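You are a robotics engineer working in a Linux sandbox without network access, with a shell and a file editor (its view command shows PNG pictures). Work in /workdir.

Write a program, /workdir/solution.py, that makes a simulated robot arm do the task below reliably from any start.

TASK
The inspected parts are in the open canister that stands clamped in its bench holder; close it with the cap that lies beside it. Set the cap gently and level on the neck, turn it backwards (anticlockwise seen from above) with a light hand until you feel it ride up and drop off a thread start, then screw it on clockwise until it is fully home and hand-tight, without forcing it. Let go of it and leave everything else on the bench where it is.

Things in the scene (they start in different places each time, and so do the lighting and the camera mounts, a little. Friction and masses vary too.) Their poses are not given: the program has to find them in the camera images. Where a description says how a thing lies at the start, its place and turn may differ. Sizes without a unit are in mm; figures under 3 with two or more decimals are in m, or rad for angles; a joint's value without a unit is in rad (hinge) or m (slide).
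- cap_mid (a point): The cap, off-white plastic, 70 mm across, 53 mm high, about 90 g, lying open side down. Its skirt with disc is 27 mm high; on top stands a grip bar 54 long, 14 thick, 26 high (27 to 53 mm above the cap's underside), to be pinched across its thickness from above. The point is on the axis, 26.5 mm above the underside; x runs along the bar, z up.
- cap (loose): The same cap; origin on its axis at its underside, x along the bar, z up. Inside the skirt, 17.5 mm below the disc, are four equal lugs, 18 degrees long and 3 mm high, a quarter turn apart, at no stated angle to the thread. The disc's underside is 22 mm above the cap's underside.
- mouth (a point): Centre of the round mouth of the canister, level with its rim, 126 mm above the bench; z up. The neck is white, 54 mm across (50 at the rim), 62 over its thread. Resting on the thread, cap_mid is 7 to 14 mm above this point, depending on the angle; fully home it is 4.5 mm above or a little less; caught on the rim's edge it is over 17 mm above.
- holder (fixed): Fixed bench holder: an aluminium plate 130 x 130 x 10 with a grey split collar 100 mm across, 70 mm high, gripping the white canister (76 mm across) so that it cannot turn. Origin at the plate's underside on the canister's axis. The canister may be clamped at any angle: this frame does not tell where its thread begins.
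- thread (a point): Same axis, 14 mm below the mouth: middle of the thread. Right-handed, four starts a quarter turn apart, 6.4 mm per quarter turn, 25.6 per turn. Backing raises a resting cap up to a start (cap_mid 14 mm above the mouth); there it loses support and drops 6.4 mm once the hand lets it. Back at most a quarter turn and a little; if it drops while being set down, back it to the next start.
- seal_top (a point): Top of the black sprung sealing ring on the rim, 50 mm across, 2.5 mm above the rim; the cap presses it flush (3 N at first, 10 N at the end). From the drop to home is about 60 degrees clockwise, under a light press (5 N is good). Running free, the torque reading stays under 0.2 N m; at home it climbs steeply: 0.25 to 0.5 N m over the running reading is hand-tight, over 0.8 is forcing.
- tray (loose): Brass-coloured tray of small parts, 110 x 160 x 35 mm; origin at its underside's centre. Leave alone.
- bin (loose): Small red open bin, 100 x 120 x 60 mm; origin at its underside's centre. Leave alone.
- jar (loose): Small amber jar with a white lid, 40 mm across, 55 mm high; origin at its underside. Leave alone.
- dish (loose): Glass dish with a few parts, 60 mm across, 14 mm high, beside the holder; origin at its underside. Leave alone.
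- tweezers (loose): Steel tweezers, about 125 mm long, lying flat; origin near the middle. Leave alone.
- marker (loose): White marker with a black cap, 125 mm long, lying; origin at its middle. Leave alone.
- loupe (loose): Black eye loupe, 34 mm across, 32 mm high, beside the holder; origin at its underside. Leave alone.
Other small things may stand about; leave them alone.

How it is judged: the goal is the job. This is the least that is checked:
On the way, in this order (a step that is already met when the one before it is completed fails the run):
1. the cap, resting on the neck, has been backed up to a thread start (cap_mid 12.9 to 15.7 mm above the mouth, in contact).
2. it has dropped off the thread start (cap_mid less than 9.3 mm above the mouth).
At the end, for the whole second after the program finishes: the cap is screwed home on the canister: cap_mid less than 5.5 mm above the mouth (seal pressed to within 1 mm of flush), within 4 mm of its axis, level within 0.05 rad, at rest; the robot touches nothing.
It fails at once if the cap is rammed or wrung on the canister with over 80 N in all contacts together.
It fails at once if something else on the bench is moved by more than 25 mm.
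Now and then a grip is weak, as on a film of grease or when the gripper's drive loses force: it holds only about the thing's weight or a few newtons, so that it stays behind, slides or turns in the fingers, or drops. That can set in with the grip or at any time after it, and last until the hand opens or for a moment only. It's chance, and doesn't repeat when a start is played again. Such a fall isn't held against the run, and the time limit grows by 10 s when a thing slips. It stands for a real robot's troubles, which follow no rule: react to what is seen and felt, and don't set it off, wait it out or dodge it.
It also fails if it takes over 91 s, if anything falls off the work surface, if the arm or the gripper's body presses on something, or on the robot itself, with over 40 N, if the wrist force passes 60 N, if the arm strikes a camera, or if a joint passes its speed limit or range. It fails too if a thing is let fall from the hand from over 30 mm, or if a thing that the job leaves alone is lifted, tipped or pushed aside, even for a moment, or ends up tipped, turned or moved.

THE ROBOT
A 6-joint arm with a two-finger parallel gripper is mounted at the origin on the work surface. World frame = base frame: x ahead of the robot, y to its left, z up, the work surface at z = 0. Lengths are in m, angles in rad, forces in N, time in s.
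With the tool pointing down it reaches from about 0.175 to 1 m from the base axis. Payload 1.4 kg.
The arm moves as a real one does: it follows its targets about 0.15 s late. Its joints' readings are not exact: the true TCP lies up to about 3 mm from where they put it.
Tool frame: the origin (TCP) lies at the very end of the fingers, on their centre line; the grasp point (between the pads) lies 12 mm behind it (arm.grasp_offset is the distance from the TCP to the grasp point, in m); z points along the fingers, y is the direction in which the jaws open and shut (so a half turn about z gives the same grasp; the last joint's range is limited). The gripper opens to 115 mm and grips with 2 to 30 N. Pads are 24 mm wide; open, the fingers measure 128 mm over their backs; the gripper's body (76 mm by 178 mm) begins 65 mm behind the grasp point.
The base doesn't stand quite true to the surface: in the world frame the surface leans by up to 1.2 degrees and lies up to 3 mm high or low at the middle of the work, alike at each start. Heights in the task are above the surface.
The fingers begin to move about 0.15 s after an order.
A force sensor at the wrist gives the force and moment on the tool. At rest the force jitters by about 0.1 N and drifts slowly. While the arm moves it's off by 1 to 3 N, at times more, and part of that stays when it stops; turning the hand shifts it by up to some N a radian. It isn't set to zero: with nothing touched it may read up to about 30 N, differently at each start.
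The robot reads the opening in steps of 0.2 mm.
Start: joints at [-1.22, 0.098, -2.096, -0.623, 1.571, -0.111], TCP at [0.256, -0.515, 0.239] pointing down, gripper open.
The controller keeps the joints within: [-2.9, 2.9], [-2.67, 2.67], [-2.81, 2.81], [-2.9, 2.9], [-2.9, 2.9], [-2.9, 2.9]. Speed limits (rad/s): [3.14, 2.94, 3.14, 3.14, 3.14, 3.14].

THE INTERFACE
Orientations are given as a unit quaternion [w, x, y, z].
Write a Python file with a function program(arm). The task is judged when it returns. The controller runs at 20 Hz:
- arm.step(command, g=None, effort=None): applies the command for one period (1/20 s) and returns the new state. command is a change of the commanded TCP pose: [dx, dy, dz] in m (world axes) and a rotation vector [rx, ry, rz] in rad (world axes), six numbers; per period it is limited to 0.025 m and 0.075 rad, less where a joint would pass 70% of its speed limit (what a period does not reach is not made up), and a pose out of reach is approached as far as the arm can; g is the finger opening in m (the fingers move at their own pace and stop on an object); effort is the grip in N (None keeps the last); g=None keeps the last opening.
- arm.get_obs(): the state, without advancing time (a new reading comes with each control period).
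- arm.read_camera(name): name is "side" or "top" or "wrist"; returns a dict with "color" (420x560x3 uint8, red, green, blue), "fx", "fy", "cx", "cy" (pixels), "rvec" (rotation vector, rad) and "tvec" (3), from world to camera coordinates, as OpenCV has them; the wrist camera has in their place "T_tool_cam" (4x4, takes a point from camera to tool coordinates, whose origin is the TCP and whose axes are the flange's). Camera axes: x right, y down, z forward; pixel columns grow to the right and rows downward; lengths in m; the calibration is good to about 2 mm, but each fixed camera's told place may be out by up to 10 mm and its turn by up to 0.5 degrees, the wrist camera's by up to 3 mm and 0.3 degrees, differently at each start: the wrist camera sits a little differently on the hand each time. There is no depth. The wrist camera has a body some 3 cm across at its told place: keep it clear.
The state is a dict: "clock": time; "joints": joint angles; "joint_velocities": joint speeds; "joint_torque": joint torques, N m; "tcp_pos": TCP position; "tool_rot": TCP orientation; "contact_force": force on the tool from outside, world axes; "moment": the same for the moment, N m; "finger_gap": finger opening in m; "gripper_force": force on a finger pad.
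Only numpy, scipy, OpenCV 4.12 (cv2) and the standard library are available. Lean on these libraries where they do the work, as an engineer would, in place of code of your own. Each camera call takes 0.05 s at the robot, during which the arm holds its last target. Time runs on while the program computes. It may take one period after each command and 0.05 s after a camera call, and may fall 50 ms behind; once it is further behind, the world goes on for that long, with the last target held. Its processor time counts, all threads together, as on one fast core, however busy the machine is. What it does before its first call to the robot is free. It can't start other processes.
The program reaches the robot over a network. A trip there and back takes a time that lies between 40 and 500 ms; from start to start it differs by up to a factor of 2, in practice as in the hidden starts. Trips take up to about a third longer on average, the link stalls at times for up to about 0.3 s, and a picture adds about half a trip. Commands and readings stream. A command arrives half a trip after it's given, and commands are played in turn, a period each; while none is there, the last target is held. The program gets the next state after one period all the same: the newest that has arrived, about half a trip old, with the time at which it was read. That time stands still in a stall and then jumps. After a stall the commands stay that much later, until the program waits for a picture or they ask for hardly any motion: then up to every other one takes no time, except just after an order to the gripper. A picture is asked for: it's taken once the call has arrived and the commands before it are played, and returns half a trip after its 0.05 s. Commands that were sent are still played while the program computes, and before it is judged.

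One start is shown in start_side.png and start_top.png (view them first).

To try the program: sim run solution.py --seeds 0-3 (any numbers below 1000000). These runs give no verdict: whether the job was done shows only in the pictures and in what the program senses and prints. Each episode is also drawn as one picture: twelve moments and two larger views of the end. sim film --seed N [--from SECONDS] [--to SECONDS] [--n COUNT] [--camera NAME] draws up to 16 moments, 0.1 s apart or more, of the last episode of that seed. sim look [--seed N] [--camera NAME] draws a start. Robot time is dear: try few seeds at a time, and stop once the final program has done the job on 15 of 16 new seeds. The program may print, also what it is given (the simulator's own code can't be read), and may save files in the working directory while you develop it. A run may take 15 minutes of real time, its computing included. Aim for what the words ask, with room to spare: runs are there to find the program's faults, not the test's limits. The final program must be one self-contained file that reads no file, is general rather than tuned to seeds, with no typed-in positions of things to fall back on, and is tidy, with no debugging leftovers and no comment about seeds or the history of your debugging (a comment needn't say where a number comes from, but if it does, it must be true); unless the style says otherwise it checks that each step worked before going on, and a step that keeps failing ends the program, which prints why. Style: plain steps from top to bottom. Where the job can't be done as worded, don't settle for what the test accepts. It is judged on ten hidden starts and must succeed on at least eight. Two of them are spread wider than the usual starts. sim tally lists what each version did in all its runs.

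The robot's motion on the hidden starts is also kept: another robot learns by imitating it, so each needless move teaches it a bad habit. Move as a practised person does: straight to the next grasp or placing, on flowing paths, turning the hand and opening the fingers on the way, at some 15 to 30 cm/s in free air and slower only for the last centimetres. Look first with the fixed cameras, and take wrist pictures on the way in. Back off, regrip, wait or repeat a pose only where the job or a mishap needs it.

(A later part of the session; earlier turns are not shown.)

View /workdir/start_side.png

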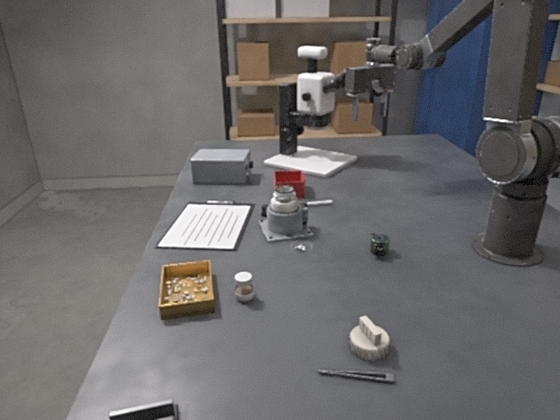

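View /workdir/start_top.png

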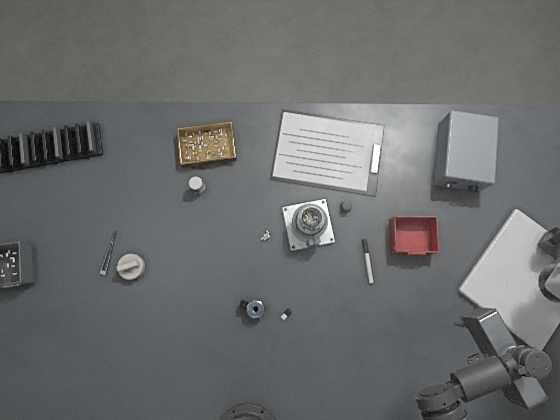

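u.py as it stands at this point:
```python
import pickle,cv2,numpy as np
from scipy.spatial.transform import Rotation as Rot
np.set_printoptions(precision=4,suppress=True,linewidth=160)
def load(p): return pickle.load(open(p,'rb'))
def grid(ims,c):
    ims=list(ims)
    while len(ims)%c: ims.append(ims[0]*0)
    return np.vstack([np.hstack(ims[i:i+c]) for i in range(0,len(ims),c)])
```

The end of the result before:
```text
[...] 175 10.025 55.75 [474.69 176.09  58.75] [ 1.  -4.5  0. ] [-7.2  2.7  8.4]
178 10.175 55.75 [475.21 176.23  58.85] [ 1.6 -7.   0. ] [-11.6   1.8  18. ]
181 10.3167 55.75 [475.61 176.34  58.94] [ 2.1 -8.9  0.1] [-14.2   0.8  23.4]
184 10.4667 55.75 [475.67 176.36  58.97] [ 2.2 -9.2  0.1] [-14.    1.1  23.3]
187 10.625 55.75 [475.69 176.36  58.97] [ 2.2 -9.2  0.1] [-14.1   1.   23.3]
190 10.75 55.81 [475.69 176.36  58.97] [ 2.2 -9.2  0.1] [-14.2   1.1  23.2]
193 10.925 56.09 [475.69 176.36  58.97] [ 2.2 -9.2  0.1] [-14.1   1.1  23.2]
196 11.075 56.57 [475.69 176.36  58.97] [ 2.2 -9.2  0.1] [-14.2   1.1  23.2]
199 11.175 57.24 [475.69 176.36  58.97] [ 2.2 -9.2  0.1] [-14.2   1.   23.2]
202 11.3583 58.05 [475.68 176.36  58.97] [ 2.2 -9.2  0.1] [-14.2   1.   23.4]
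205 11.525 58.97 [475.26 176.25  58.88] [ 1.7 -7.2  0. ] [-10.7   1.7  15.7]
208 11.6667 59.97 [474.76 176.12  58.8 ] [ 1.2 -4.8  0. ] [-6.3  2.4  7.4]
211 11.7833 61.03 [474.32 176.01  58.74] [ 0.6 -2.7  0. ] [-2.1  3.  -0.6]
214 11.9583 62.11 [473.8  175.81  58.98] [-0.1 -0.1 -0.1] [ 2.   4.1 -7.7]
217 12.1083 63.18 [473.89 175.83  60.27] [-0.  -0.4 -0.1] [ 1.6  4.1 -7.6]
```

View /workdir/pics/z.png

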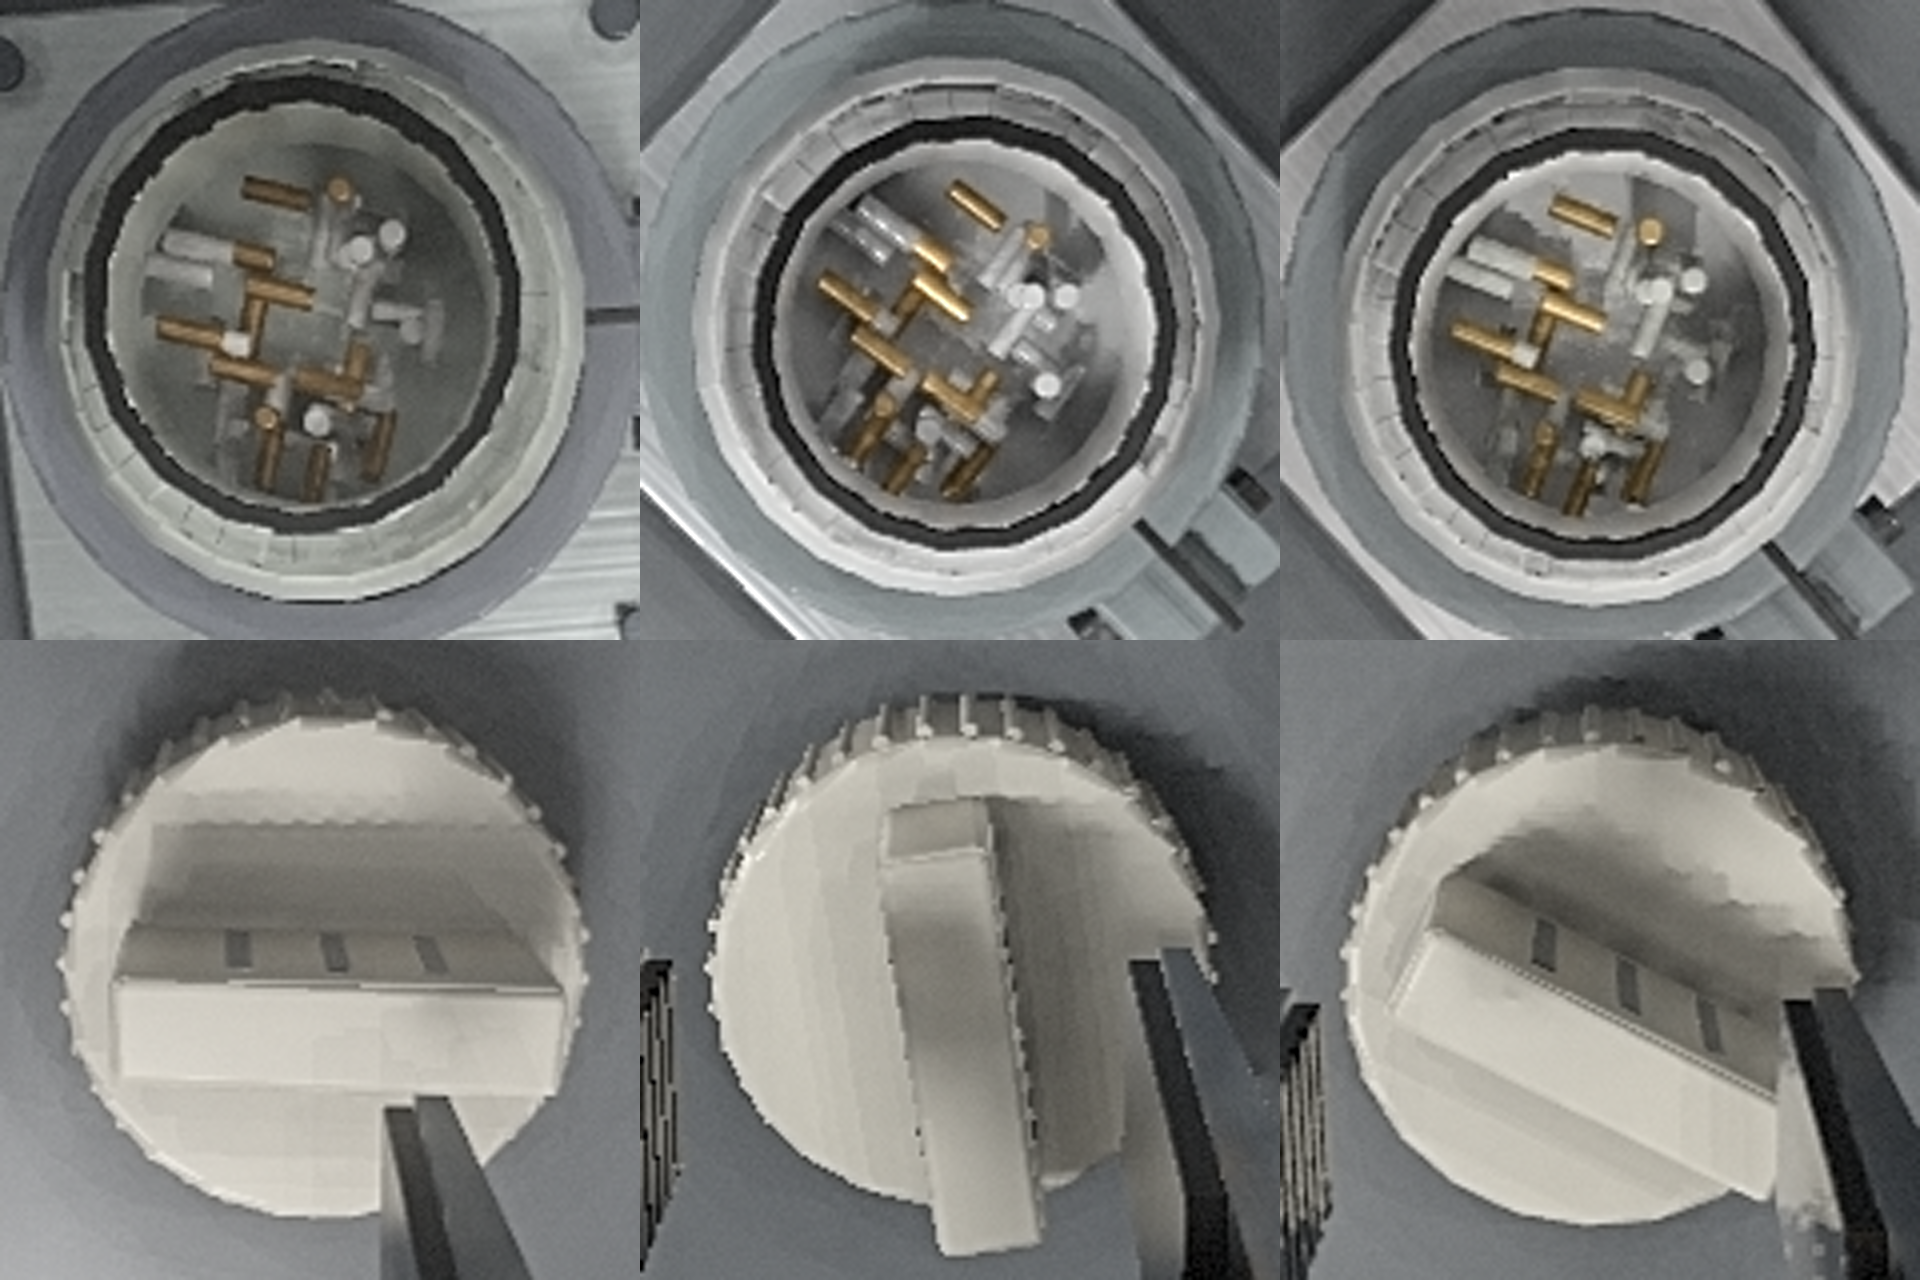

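```bash
cd /workdir; grep -o "'clock': [0-9.]*" log0.txt | tr '\n' ' '; cat vis.py > vis2.py; cat >> vis2.py <<'E'

def ring(radius, height, sign, n=72):
    a = np.linspace(0, 2*np.pi, n, endpoint=False)
    out = np.c_[np.cos(a), np.sin(a), 0*a]
    return np.c_[radius*out + height*UP, np.cross(UP, out), out, np.full(n, sign)]

def line(a, b, out, sign, n=14):
    a, b = np.array(a), np.array(b)
    return np.c_[a + np.linspace(.08,.92,n)[:,None]*(b-a), np.tile(np.r_[unit(b-a), out, sign], (n,1))]

def rectangle(x, y, z, sign, nx, ny):
    return np.vstack([line([-x,s*y,z],[x,s*y,z],[0,s,0],sign,nx) for s in (1,-1)]+[line([s*x,-y,z],[s*x,y,z],[s,0,0],sign,ny) for s in (1,-1)])

def placed(e, rot, pos):
    m = rot.as_matrix().T
    return np.c_[e[:,:3]@m+pos, e[:,3:6]@m, e[:,6:9]@m, e[:,9]]

def edge_strength(view, e, offsets):
    px = view.project(e[:,:3])
    normal = unit(view.project(e[:,:3]+1e-4*e[:,3:6])-px)[:,::-1]*[1,-1]
    normal *= np.sign(np.sum(normal*(view.project(e[:,:3]+1e-4*e[:,6:9])-px),1))[:,None]
    at = lambda d: sample(view.grey, px[:,None]+(offsets+d)[:,None]*normal[:,None])
    fall = at(-.5)-at(.5)
    return px, normal, np.where(e[:,9:]==0, abs(fall), fall*e[:,9:])

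def fit(view, model, guess, spread, reaches):
    guess=np.array(guess,float); p=guess; spread=np.array(spread)
    for reach in reaches:
        off=np.arange(-reach,reach+.01,.25)
        px,n,s=edge_strength(view,model(p),off)
        best=(s*np.exp(-.5*(off/reach)**2*.5)).argmax(1)
        strength=s[np.arange(len(s)),best]
        ok=(strength>2)&(best>0)&(best<len(off)-1)&(px>3).all(1)&(px<[556,416]).all(1)
        tgt=px+off[best,None]*n
        miss=lambda q: np.sum((view.project(model(q)[:,:3])-tgt)*n,1)
        p=least_squares(lambda q: np.r_[miss(q)[ok],.5*(q-guess)/spread],p,loss='cauchy',f_scale=max(.5,reach/5),x_scale=spread,max_nfev=8).x
    return p,miss(p),ok,tgt
E
cat > t1.py <<'E'
from u import *; from vis2 import *; import glob,time
def pads(gap,q):
    zt,xl,yl,yr,xr=q
    return np.vstack([np.vstack([line([-.011,s*(gap/2+dy),zt],[.011,s*(gap/2+dy),zt],[0,0,1],-1),line([x,s*(gap/2+dy),-.002],[x,s*(gap/2+dy),-.038],[-1,0,0],-1,30)]) for s,dy,x in((-1,yl,xl),(1,yr,xr))])
D=[load(f'data/s{i}.pkl') for i in range(12)]
Q=[];ims=[]
def draw(v,e,tgt,ok,k=3):
    im=cv2.resize(v.color[...,::-1],None,fx=k,fy=k,interpolation=cv2.INTER_CUBIC)
    for a,b,o in zip(v.project(e[:,:3]),tgt,ok):
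        cv2.circle(im,tuple(((a+.5)*k).astype(int).tolist()),1,(0,0,255),-1)
        if o: cv2.circle(im,tuple(((b+.5)*k).astype(int).tolist()),1,(0,255,0),-1)
    return im
if __name__=='__main__':
  for d in D:
    T=np.array(d['wrist']['T_tool_cam']);v=View(d['wrist'],Rot.from_matrix(T[:3,:3]),T[:3,3])
    e=pads(.115,[-.001,-.012,0,0,-.012]);t=time.time()
    m=lambda p: placed(e,Rot.identity(),p)
    p,r,ok,tgt=fit(v,m,[0,0,0],[.003]*3,(10,4,2))
    print(p*1e3,ok.mean().round(2),[ (np.median(r[a:b][ok[a:b]]).round(2).item(),r[a:b][ok[a:b]].std().round(2).item()) for a,b in((0,14),(14,44),(44,58),(58,88))],round(time.time()-t,3));Q.append(p)
    ims.append(draw(v,m(p),tgt,ok)[720:1200])
  print(np.mean(Q,0)*1e3,np.std(Q,0)*1e3)
  cv2.imwrite('pics/z.png',np.vstack(ims[:3]))
E
python3 t1.py
```

View /workdir/pics/z.png

```text
'clock': 0.9667 'clock': 0.9833 'clock': 0.8667 'clock': 0.7333 'clock': 0.6583 'clock': 0.7417 'clock': 0.95 'clock': 0.675 'clock': 0.8917 'clock': 0.725 'clock': 0.5917 'clock': 0.8917 [-0.056   0.561  -1.9641] 1.0 [(0.26, 0.23), (-0.39, 0.54), (-1.27, 0.22), (0.14, 0.18)] 0.01
[ 0.3285 -2.4737 -0.9237] 1.0 [(0.28, 0.21), (-0.22, 0.51), (-0.49, 0.19), (0.02, 0.15)] 0.008
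[-0.6562 -0.071   0.0667] 1.0 [(0.04, 0.21), (-0.12, 0.53), (-0.1, 0.24), (-0.0, 0.16)] 0.008
[ 1.7054 -0.333  -1.9718] 1.0 [(0.4, 0.24), (-0.17, 0.54), (-0.81, 0.26), (0.22, 0.27)] 0.008
[ 2.1742 -0.3213  1.5952] 1.0 [(0.35, 0.26), (-0.21, 0.41), (-0.53, 0.24), (0.03, 0.2)] 0.008
[3.6642 0.2153 0.7434] 1.0 [(0.11, 0.26), (-0.08, 0.6), (-0.16, 0.24), (0.01, 0.16)] 0.008
[ 1.4643  0.5411 -2.7422] 1.0 [(0.52, 0.28), (-0.22, 0.42), (-0.58, 0.18), (0.19, 0.15)] 0.008
[ 1.4188 -1.2095 -1.2121] 1.0 [(0.33, 0.24), (-0.31, 0.44), (-0.48, 0.19), (0.25, 0.18)] 0.007
[ 0.7942 -1.528  -0.991 ] 1.0 [(-0.02, 0.23), (0.06, 0.54), (0.1, 0.26), (0.03, 0.18)] 0.007
[ 1.4779  0.772  -1.2143] 1.0 [(0.26, 0.21), (-0.21, 0.71), (-0.29, 0.24), (0.12, 0.13)] 0.008
[-0.1148 -2.2953  0.7709] 1.0 [(0.21, 0.26), (-0.47, 0.43), (-0.64, 0.18), (0.17, 0.19)] 0.008
[-0.7633  0.4056  0.6596] 1.0 [(0.01, 0.23), (0.02, 0.43), (-0.02, 0.22), (-0.01, 0.16)] 0.006
[ 0.9531 -0.4781 -0.5986] [1.2339 1.0831 1.287 ]
```

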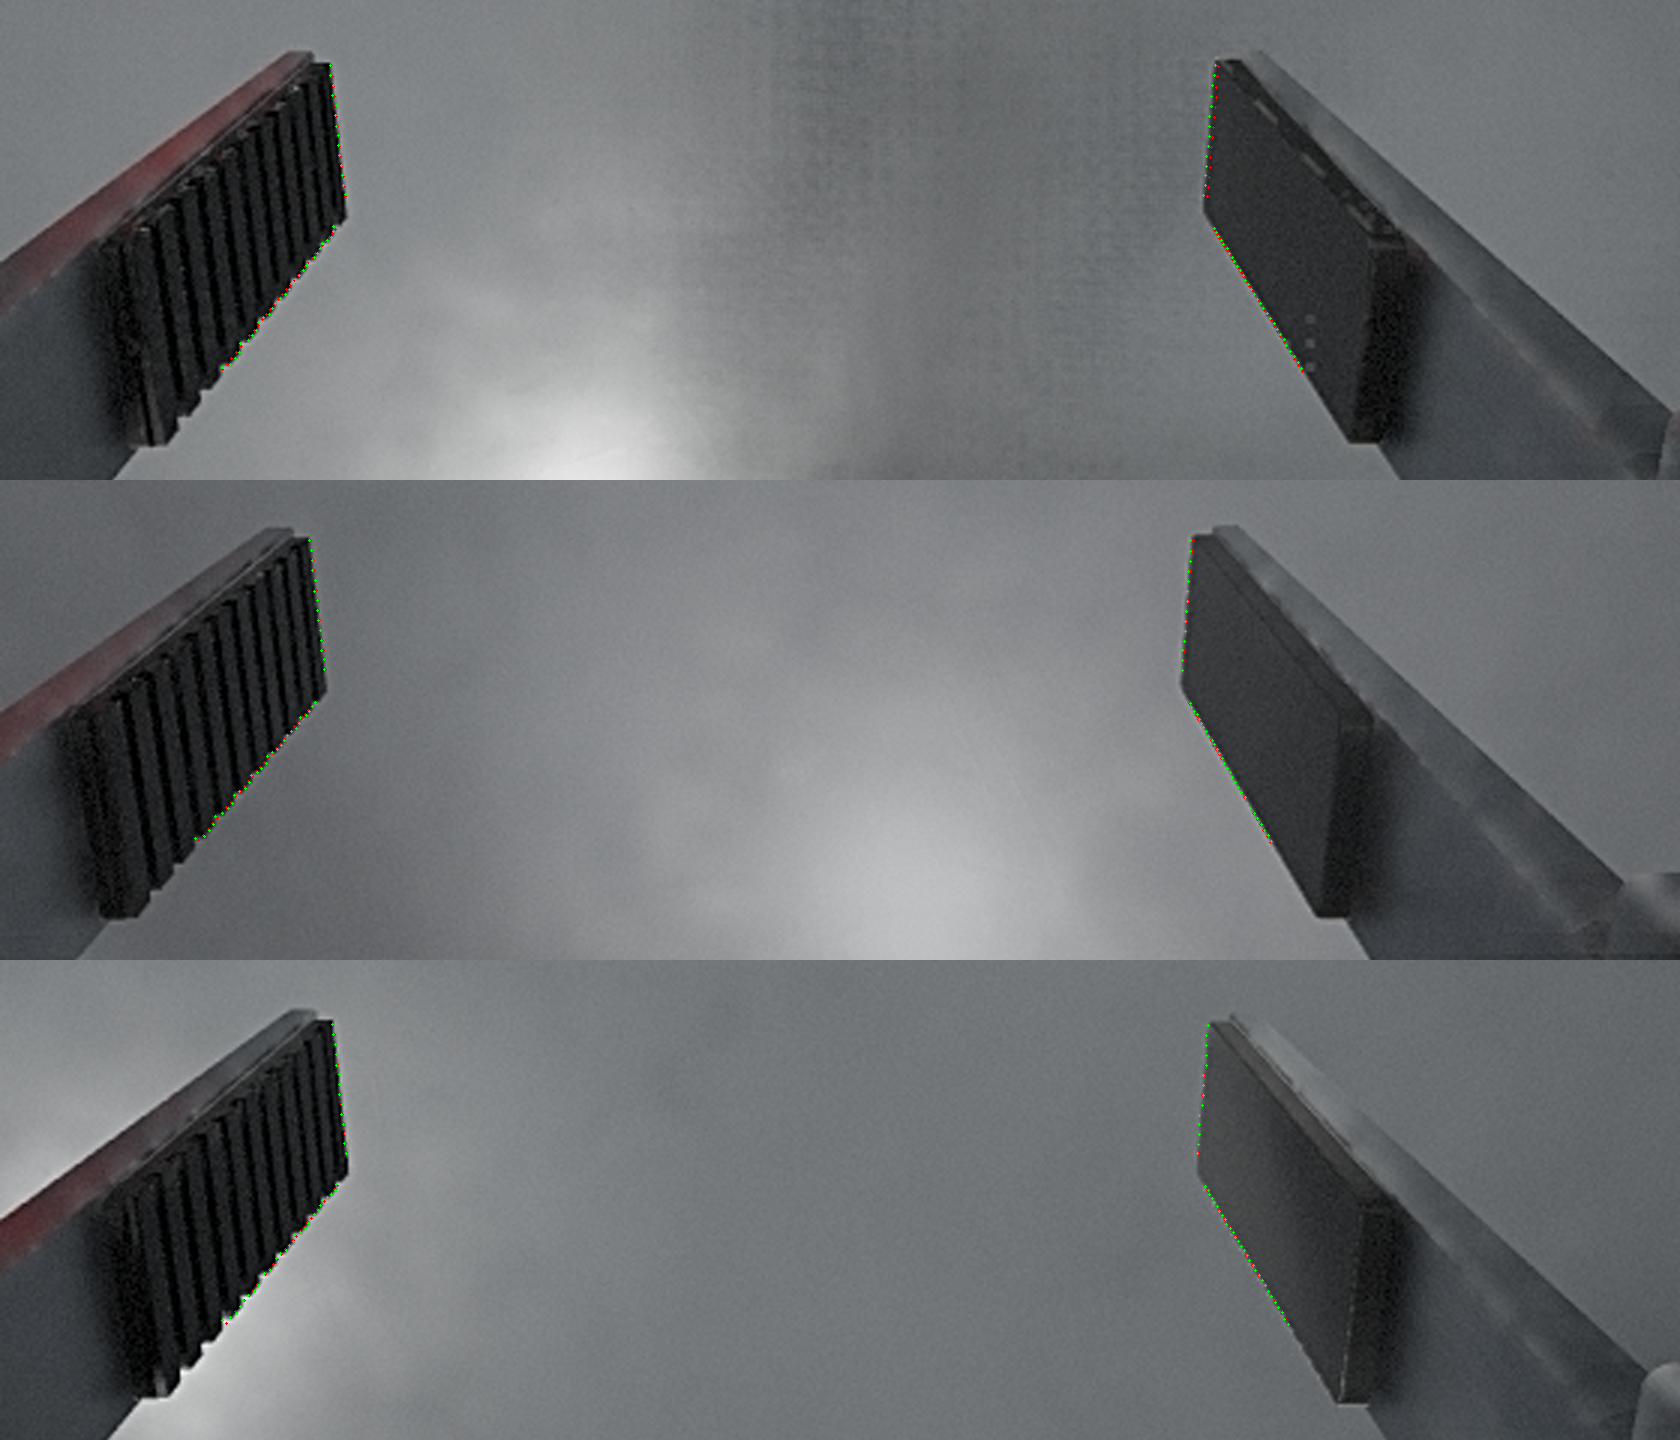

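```bash
cd /workdir; cat > part_vision.py <<'E'
"""Close the canister: pick up the cap, back it until it drops off a thread start, screw it home."""
import cv2
import numpy as np
from scipy.interpolate import BPoly
from scipy.optimize import least_squares
from scipy.spatial.transform import Rotation as Rot

UP = np.array([0.0, 0.0, 1.0])

# Sizes of the parts, m.
CAP_RADIUS, CAP_MID, DISC_TOP, BAR_TOP = 0.035, 0.0265, 0.027, 0.053
BAR_HALF_LENGTH, BAR_HALF_WIDTH = 0.027, 0.007
MOUTH_HEIGHT, SEAL_RADIUS, SEAL_PROUD = 0.126, 0.025, 0.0025
PLATE_HALF, PLATE_TOP, COLLAR_RADIUS, COLLAR_TOP = 0.065, 0.010, 0.050, 0.070
PAD_HALF_WIDTH = 0.012


class Failed(Exception):
    """A step did not work."""


def unit(v):
    return v / (np.linalg.norm(v, axis=-1, keepdims=True) + 1e-12)


def turn(angle, axis=UP):
    return Rot.from_rotvec(angle * axis)


def wrap(angle, period=2 * np.pi):
    return (angle + period / 2) % period - period / 2


# ---------------------------------------------------------------- pictures and edge models
# An edge model has a row per point: place (3), tangent (3), outward direction (3), and
# shade (1 if the inside is the brighter side, -1 if the darker, 0 if it may be either).

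class View:
    """A picture with the pose of the camera that took it."""

    def __init__(self, shot, rot, eye):
        self.color, self.rot, self.eye = shot["color"], rot, eye
        self.focal = np.array([shot["fx"], shot["fy"]])
        self.centre = np.array([shot["cx"], shot["cy"]])
        grey = cv2.cvtColor(self.color, cv2.COLOR_RGB2GRAY).astype(np.float32)
        self.grey = cv2.GaussianBlur(grey, (0, 0), 0.7)
        self.slope = np.dstack([cv2.Sobel(self.grey, -1, 1, 0), cv2.Sobel(self.grey, -1, 0, 1)]) / 8
        self.clear = np.zeros_like(grey)
        self.clear[3:-3, 3:-3] = 1

    def project(self, points):
        local = (points - self.eye) @ self.rot.as_matrix()
        return local[..., :2] / np.maximum(local[..., 2:], 1e-3) * self.focal + self.centre

    def hide(self, points):
        """Ignore the part of the picture that the hull of these points covers."""
        cv2.fillConvexPoly(self.clear, cv2.convexHull(self.project(points).astype(np.int32)), 0)

    def trace(self, edges):
        """Pixels and outward normals of an edge model."""
        pixels = self.project(edges[:, :3])
        along, outward = (self.project(edges[:, :3] + 1e-4 * edges[:, i:i + 3]) - pixels for i in (3, 6))
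        normals = unit(along)[:, ::-1] * [1, -1]
        return pixels, normals * np.sign(np.sum(normals * outward, 1, keepdims=True))


def sample(image, pixels):
    return cv2.remap(image, pixels.astype(np.float32), None, cv2.INTER_LINEAR, borderMode=cv2.BORDER_REPLICATE)


def ring(radius, height, shade, count=90):
    angles = np.linspace(0, 2 * np.pi, count, endpoint=False)
    outward = np.c_[np.cos(angles), np.sin(angles), np.zeros(count)]
    return np.c_[radius * outward + height * UP, np.cross(UP, outward), outward, np.full(count, shade)]


def line(start, end, outward, shade, count):
    points = np.linspace(start, end, count + 2)[1:-1]
    return np.c_[points, np.tile(np.r_[unit(np.subtract(end, start)), outward, shade], (count, 1))]


def rectangle(x, y, height, spacing):
    return np.vstack(
        [line([-x, s * y, height], [x, s * y, height], [0, s, 0], 0, int(2 * x / spacing)) for s in (1, -1)]
        + [line([s * x, -y, height], [s * x, y, height], [s, 0, 0], 0, int(2 * y / spacing)) for s in (1, -1)])


def placed(edges, pos, rot=Rot.identity()):
    m = rot.as_matrix().T
    return np.c_[edges[:, :3] @ m + pos, edges[:, 3:6] @ m, edges[:, 6:9] @ m, edges[:, 9]]


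CAP_RIM = ring(CAP_RADIUS, DISC_TOP, 1)
CAP_FOOT = ring(CAP_RADIUS, 0, 1)
CAP_BAR = rectangle(BAR_HALF_LENGTH, BAR_HALF_WIDTH, BAR_TOP, 0.002)
SEAL = ring(SEAL_RADIUS, SEAL_PROUD, -1, 120)
PLATE = rectangle(PLATE_HALF, PLATE_HALF, PLATE_TOP - MOUTH_HEIGHT, 0.005)


def cap_outline(view, pos):
    """The skirt's top rim and the part of its foot that faces the camera."""
    facing = np.sum((view.eye - pos - CAP_FOOT[:, :3]) * CAP_FOOT[:, 6:9], 1) > 0
    return np.vstack([CAP_RIM, CAP_FOOT[facing]])


def slide(view, edges, reach, pitch=0.001):
    """Score (0 to 1) and horizontal shift at which an edge model best matches the picture."""
    steps = np.arange(-reach, reach + pitch / 2, pitch)
    shifts = np.stack(np.meshgrid(steps, steps, 0.0), -1).reshape(-1, 1, 3)
    normals = view.trace(edges)[1]
    pixels = view.project(edges[:, :3] + shifts)
    slope = sample(view.slope, pixels)
    fall = -np.sum(slope * normals, -1)
    askew = np.abs(np.sum(slope * normals[:, ::-1] * [1, -1], -1))
    match = np.maximum(np.where(edges[:, 9] == 0, np.abs(fall), fall * edges[:, 9]) - askew, 0)
    scores = np.mean(match / (match + 3) * sample(view.clear, pixels), 1)
    return scores.max(), shifts[scores.argmax(), 0]


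def fit(view, model, guess, spread, reaches=(5, 3, 2)):
    """Fit model(parameters) to the nearest edges; also gives the share of points that lie on one."""
    guess, spread = np.array(guess, float), np.array(spread)
    params = guess
    for reach in reaches:
        edges = model(params)
        pixels, normals = view.trace(edges)
        offsets = np.arange(-reach, reach + 0.1, 0.2)
        across = pixels[:, None] + offsets[:, None] * normals[:, None]
        fall = sample(view.grey, across - normals[:, None] / 2) - sample(view.grey, across + normals[:, None] / 2)
        strength = np.where(edges[:, 9:] == 0, np.abs(fall), fall * edges[:, 9:])
        targets = across[np.arange(len(edges)), strength.argmax(1)]
        visible = sample(view.clear, across).min(1) > 0.5
        found = visible & (strength.max(1) > 2)

        def misses(p):
            return np.sum((view.project(model(p)[:, :3]) - targets) * normals, 1)[found]

        def residuals(p):
            softened = np.arcsinh(misses(p) * 4 / reach) * reach / 4
            return np.r_[softened, (p - guess) / spread]

        params = least_squares(residuals, params, x_scale=spread, max_nfev=8).x
    return params, np.sum(np.abs(misses(params)) < 1.2) / max(visible.sum(), len(edges) / 4)


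# ---------------------------------------------------------------- finding things with the fixed cameras

CELL = 0.003
BENCH = np.stack(np.meshgrid(np.arange(0.12, 0.85, CELL), np.arange(-0.5, 0.6, CELL), indexing="ij"), -1)


def fixed_view(shot):
    rot = Rot.from_rotvec(np.ravel(shot["rvec"])).inv()
    return View(shot, rot, -rot.apply(np.ravel(shot["tvec"])))


def edge_field(image, signed):
    """Edge directions as complex numbers; if not signed, bright-to-dark equals dark-to-bright."""
    image = image.astype(np.float32)
    slope = (cv2.Sobel(image, -1, 1, 0) + 1j * cv2.Sobel(image, -1, 0, 1)) / 8
    field = slope / (np.abs(slope) + 4)
    return field if signed else field * field / (np.abs(field) + 1e-6)


def bench_match(view, height, shapes, signed):
    """How well the best of some outlines, lying at this height, matches at each cell of the bench."""
    plan = sample(view.grey, view.project(np.dstack([BENCH, np.full(BENCH.shape[:2], height)])))
    field = edge_field(plan, signed)
    patterns = [edge_field(shape, signed) for shape in shapes]
    return np.max([(cv2.filter2D(field.real, -1, p.real) + cv2.filter2D(field.imag, -1, p.imag)) / np.abs(p).sum()
                   for p in patterns], 0)


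def stencil(half, angle=None):
    """A disc, or a square turned by the angle, drawn in bench cells."""
    n = int(1.42 * half / CELL) + 3
    x, y = np.mgrid[-n:n + 1, -n:n + 1] * CELL
    z = (x + 1j * y) * np.exp(-1j * (angle or 0))
    distance = np.abs(z) if angle is None else np.maximum(np.abs(z.real), np.abs(z.imag))
    return np.clip((half - distance) / CELL + 0.5, 0, 1)


def find_mouth(top):
    squares = [stencil(PLATE_HALF, a) for a in np.radians(np.arange(0, 90, 6))]
    scores = bench_match(top, PLATE_TOP, squares, False)
    scores += 0.5 * bench_match(top, COLLAR_TOP, [stencil(COLLAR_RADIUS)], False)
    if scores.max() < 0.5:
        raise Failed("the holder is not in sight")
    return np.r_[BENCH[np.unravel_index(scores.argmax(), scores.shape)], MOUTH_HEIGHT]


def bar_direction(sightings):
    """Direction of the grip bar, from (view, cap position) pairs."""
    angles = np.radians(np.arange(0, 180, 4))
    scores = [sum(slide(view, placed(CAP_BAR, pos, turn(a)), 0.001)[0] for view, pos in sightings) for a in angles]
    return angles[np.argmax(scores)]


def find_cap(top, side):
    """Place and bar direction of the cap: the bright disc that both cameras agree on best."""
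    scores = bench_match(top, DISC_TOP, [stencil(CAP_RADIUS)], True)
    peaks = scores == cv2.dilate(scores, np.ones((15, 15)))
    candidates = []
    for spot in BENCH[peaks][np.argsort(-scores[peaks])[:4]]:
        pos = np.r_[spot, 0]
        (top_score, top_shift), (side_score, side_shift) = (
            slide(view, placed(cap_outline(view, pos)[::2], pos), reach, 0.0015)
            for view, reach in ((top, 0.006), (side, 0.036)))
        candidates.append((top_score + side_score, pos + top_shift, pos + side_shift))
    score, from_top, from_side = max(candidates, key=lambda c: c[0])
    DBG('cap cands',[round(float(c[0]),2) for c in candidates],from_side-from_top)
    if score < 0.8:
        raise Failed("no cap is seen lying open side down on the bench")
    return from_top, bar_direction([(top, from_top), (side, from_side)])


# ---------------------------------------------------------------- measuring with the wrist camera

def wrist_mount(shot, gap):
    """The wrist camera's pose on the hand, corrected by where it sees the finger pads."""
    told = np.array(shot["T_tool_cam"])
    view = View(shot, Rot.from_matrix(told[:3, :3]), told[:3, 3])
    x, tip = PAD_HALF_WIDTH, -0.001
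    pads = np.vstack([np.vstack([line([-x, y, tip], [x, y, tip], UP, -1, 15),
                                 line([-x, y, tip], [-x, y, -0.04], [-1, 0, 0], -1, 30)])
                      for y in (-gap / 2, gap / 2)])
    error, share = fit(view, lambda p: placed(pads, p[:3], Rot.from_rotvec(p[3:])),
                       np.zeros(6), [0.003] * 6, (12, 4, 2))
    DBG('mount',error*1e3,share)
    if share < 0.6:
        return view.rot, view.eye
    undo = Rot.from_rotvec(-error[3:])
    return undo * view.rot, undo.apply(view.eye - error[:3])


def measure_cap(view, guess):
    """Place and bar direction of the cap lying under the hand."""
    outline = cap_outline(view, guess)
    pos = guess + slide(view, placed(outline[::2], guess), 0.03)[1]
    pos, _ = fit(view, lambda p: placed(outline, p), pos, [0.01] * 3)
    edges = np.vstack([outline, CAP_BAR])
    pose, share = fit(view, lambda p: placed(edges, p[:3], turn(p[3])),
                      np.r_[pos, bar_direction([(view, pos)])], [0.01, 0.01, 0.01, 0.1], (3, 2))
    DBG('cap',pos,pose,share,view=view,edges=placed(edges,pose[:3],turn(pose[3])))
    if share < 0.45:
        raise Failed("the wrist camera does not see the cap lying open side down")
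    return pose[:3], pose[3]


def measure_mouth(view, guess):
    """Centre and axis of the mouth, from the black seal and the holder's plate."""
    pos = guess + slide(view, placed(SEAL[::2], guess), 0.03)[1]
    pos, share = fit(view, lambda p: placed(SEAL, p), pos, [0.01] * 3, (3, 2))
    if share < 0.6:
        raise Failed("the wrist camera does not see the canister's mouth")
    angle = max(np.radians(np.arange(0, 90, 2)), key=lambda a: slide(view, placed(PLATE, pos, turn(a)), 0.003)[0])
    edges = np.vstack([SEAL, PLATE])
    pose, s2 = fit(view, lambda p: placed(edges, p[:3], Rot.from_euler("zyx", p[3:])),
                  np.r_[pos, angle, 0, 0], [0.01, 0.01, 0.01, 0.1, 0.02, 0.02], (3, 2))
    DBG('mouth',pos,pose,share,s2,view=view,edges=placed(edges,pose[:3],Rot.from_euler("zyx", pose[3:])))
    return pose[:3], Rot.from_euler("zyx", pose[3:]).apply(UP)
E
cat > t2.py <<'E'
from u import *; import part_vision as V; from part_vision import *; import glob,time
ims=[]
def draw(v,e,half=100,size=600):
    px=v.project(e[:,:3]);c=px.mean(0).round();k=size/2/half
    M=np.array([[k,0,size/2-k*c[0]],[0,k,size/2-k*c[1]]])
    im=cv2.warpAffine(v.color[...,::-1],M,(size,size),flags=cv2.INTER_CUBIC)
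    for a in px*k+M[:,2]: cv2.circle(im,tuple(a.round().astype(int).tolist()),1,(0,0,255),-1)
    return im
def DBG(*a,view=None,edges=None):
    print(*a)
    if view: ims.append(draw(view,edges))
V.DBG=DBG
if __name__=='__main__':
  for f in sorted(glob.glob('data/e1_*')):
    d=load(f);mr,me=wrist_mount(d['pics'][0][0],.115)
    def wv(s,o,_):
        r=Rot.from_quat(o['tool_rot'],scalar_first=True);return View(s,r*mr,o['tcp_pos']+r.apply(me))
    t=time.time();measure_mouth(wv(*d['pics'][0]),np.r_[d['h'],.126]);t1=time.time();measure_cap(wv(*d['pics'][1]),np.r_[d['c'],0]);print(t1-t,time.time()-t1)
  cv2.imwrite('pics/z.png',grid(ims[::2]+ims[1::2],3));ims=[]
  for i in range(12):
    d=load(f'data/s{i}.pkl');t=time.time();top,side=fixed_view(d['top']),fixed_view(d['side']);m=find_mouth(top);p,a=find_cap(top,side);print(m,p,a,time.time()-t)
    ims.append(draw(top,placed(CAP_BAR,p,turn(a)),20,300))
  cv2.imwrite('pics/z2.png',grid(ims,6))
E
python3 t2.py
```

View /workdir/pics/z.png

View /workdir/pics/z2.png

```text
mount [ 0.402  -2.5255 -0.8691  2.0125 -0.1437 -1.7108] 0.9777777777777777
Traceback (most recent call last):
  File "/workdir/t2.py", line 18, in <module>
    t=time.time();measure_mouth(wv(*d['pics'][0]),np.r_[d['h'],.126]);t1=time.time();measure_cap(wv(*d['pics'][1]),np.r_[d['c'],0]);print(t1-t,time.time()-t1)
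                  ~~~~~~~~~~~~~^^^^^^^^^^^^^^^^^^^^^^^^^^^^^^^^^^^^^^
  File "/workdir/part_vision.py", line 255, in measure_mouth
    raise Failed("the wrist camera does not see the canister's mouth")
part_vision.Failed: the wrist camera does not see the canister's mouth
```

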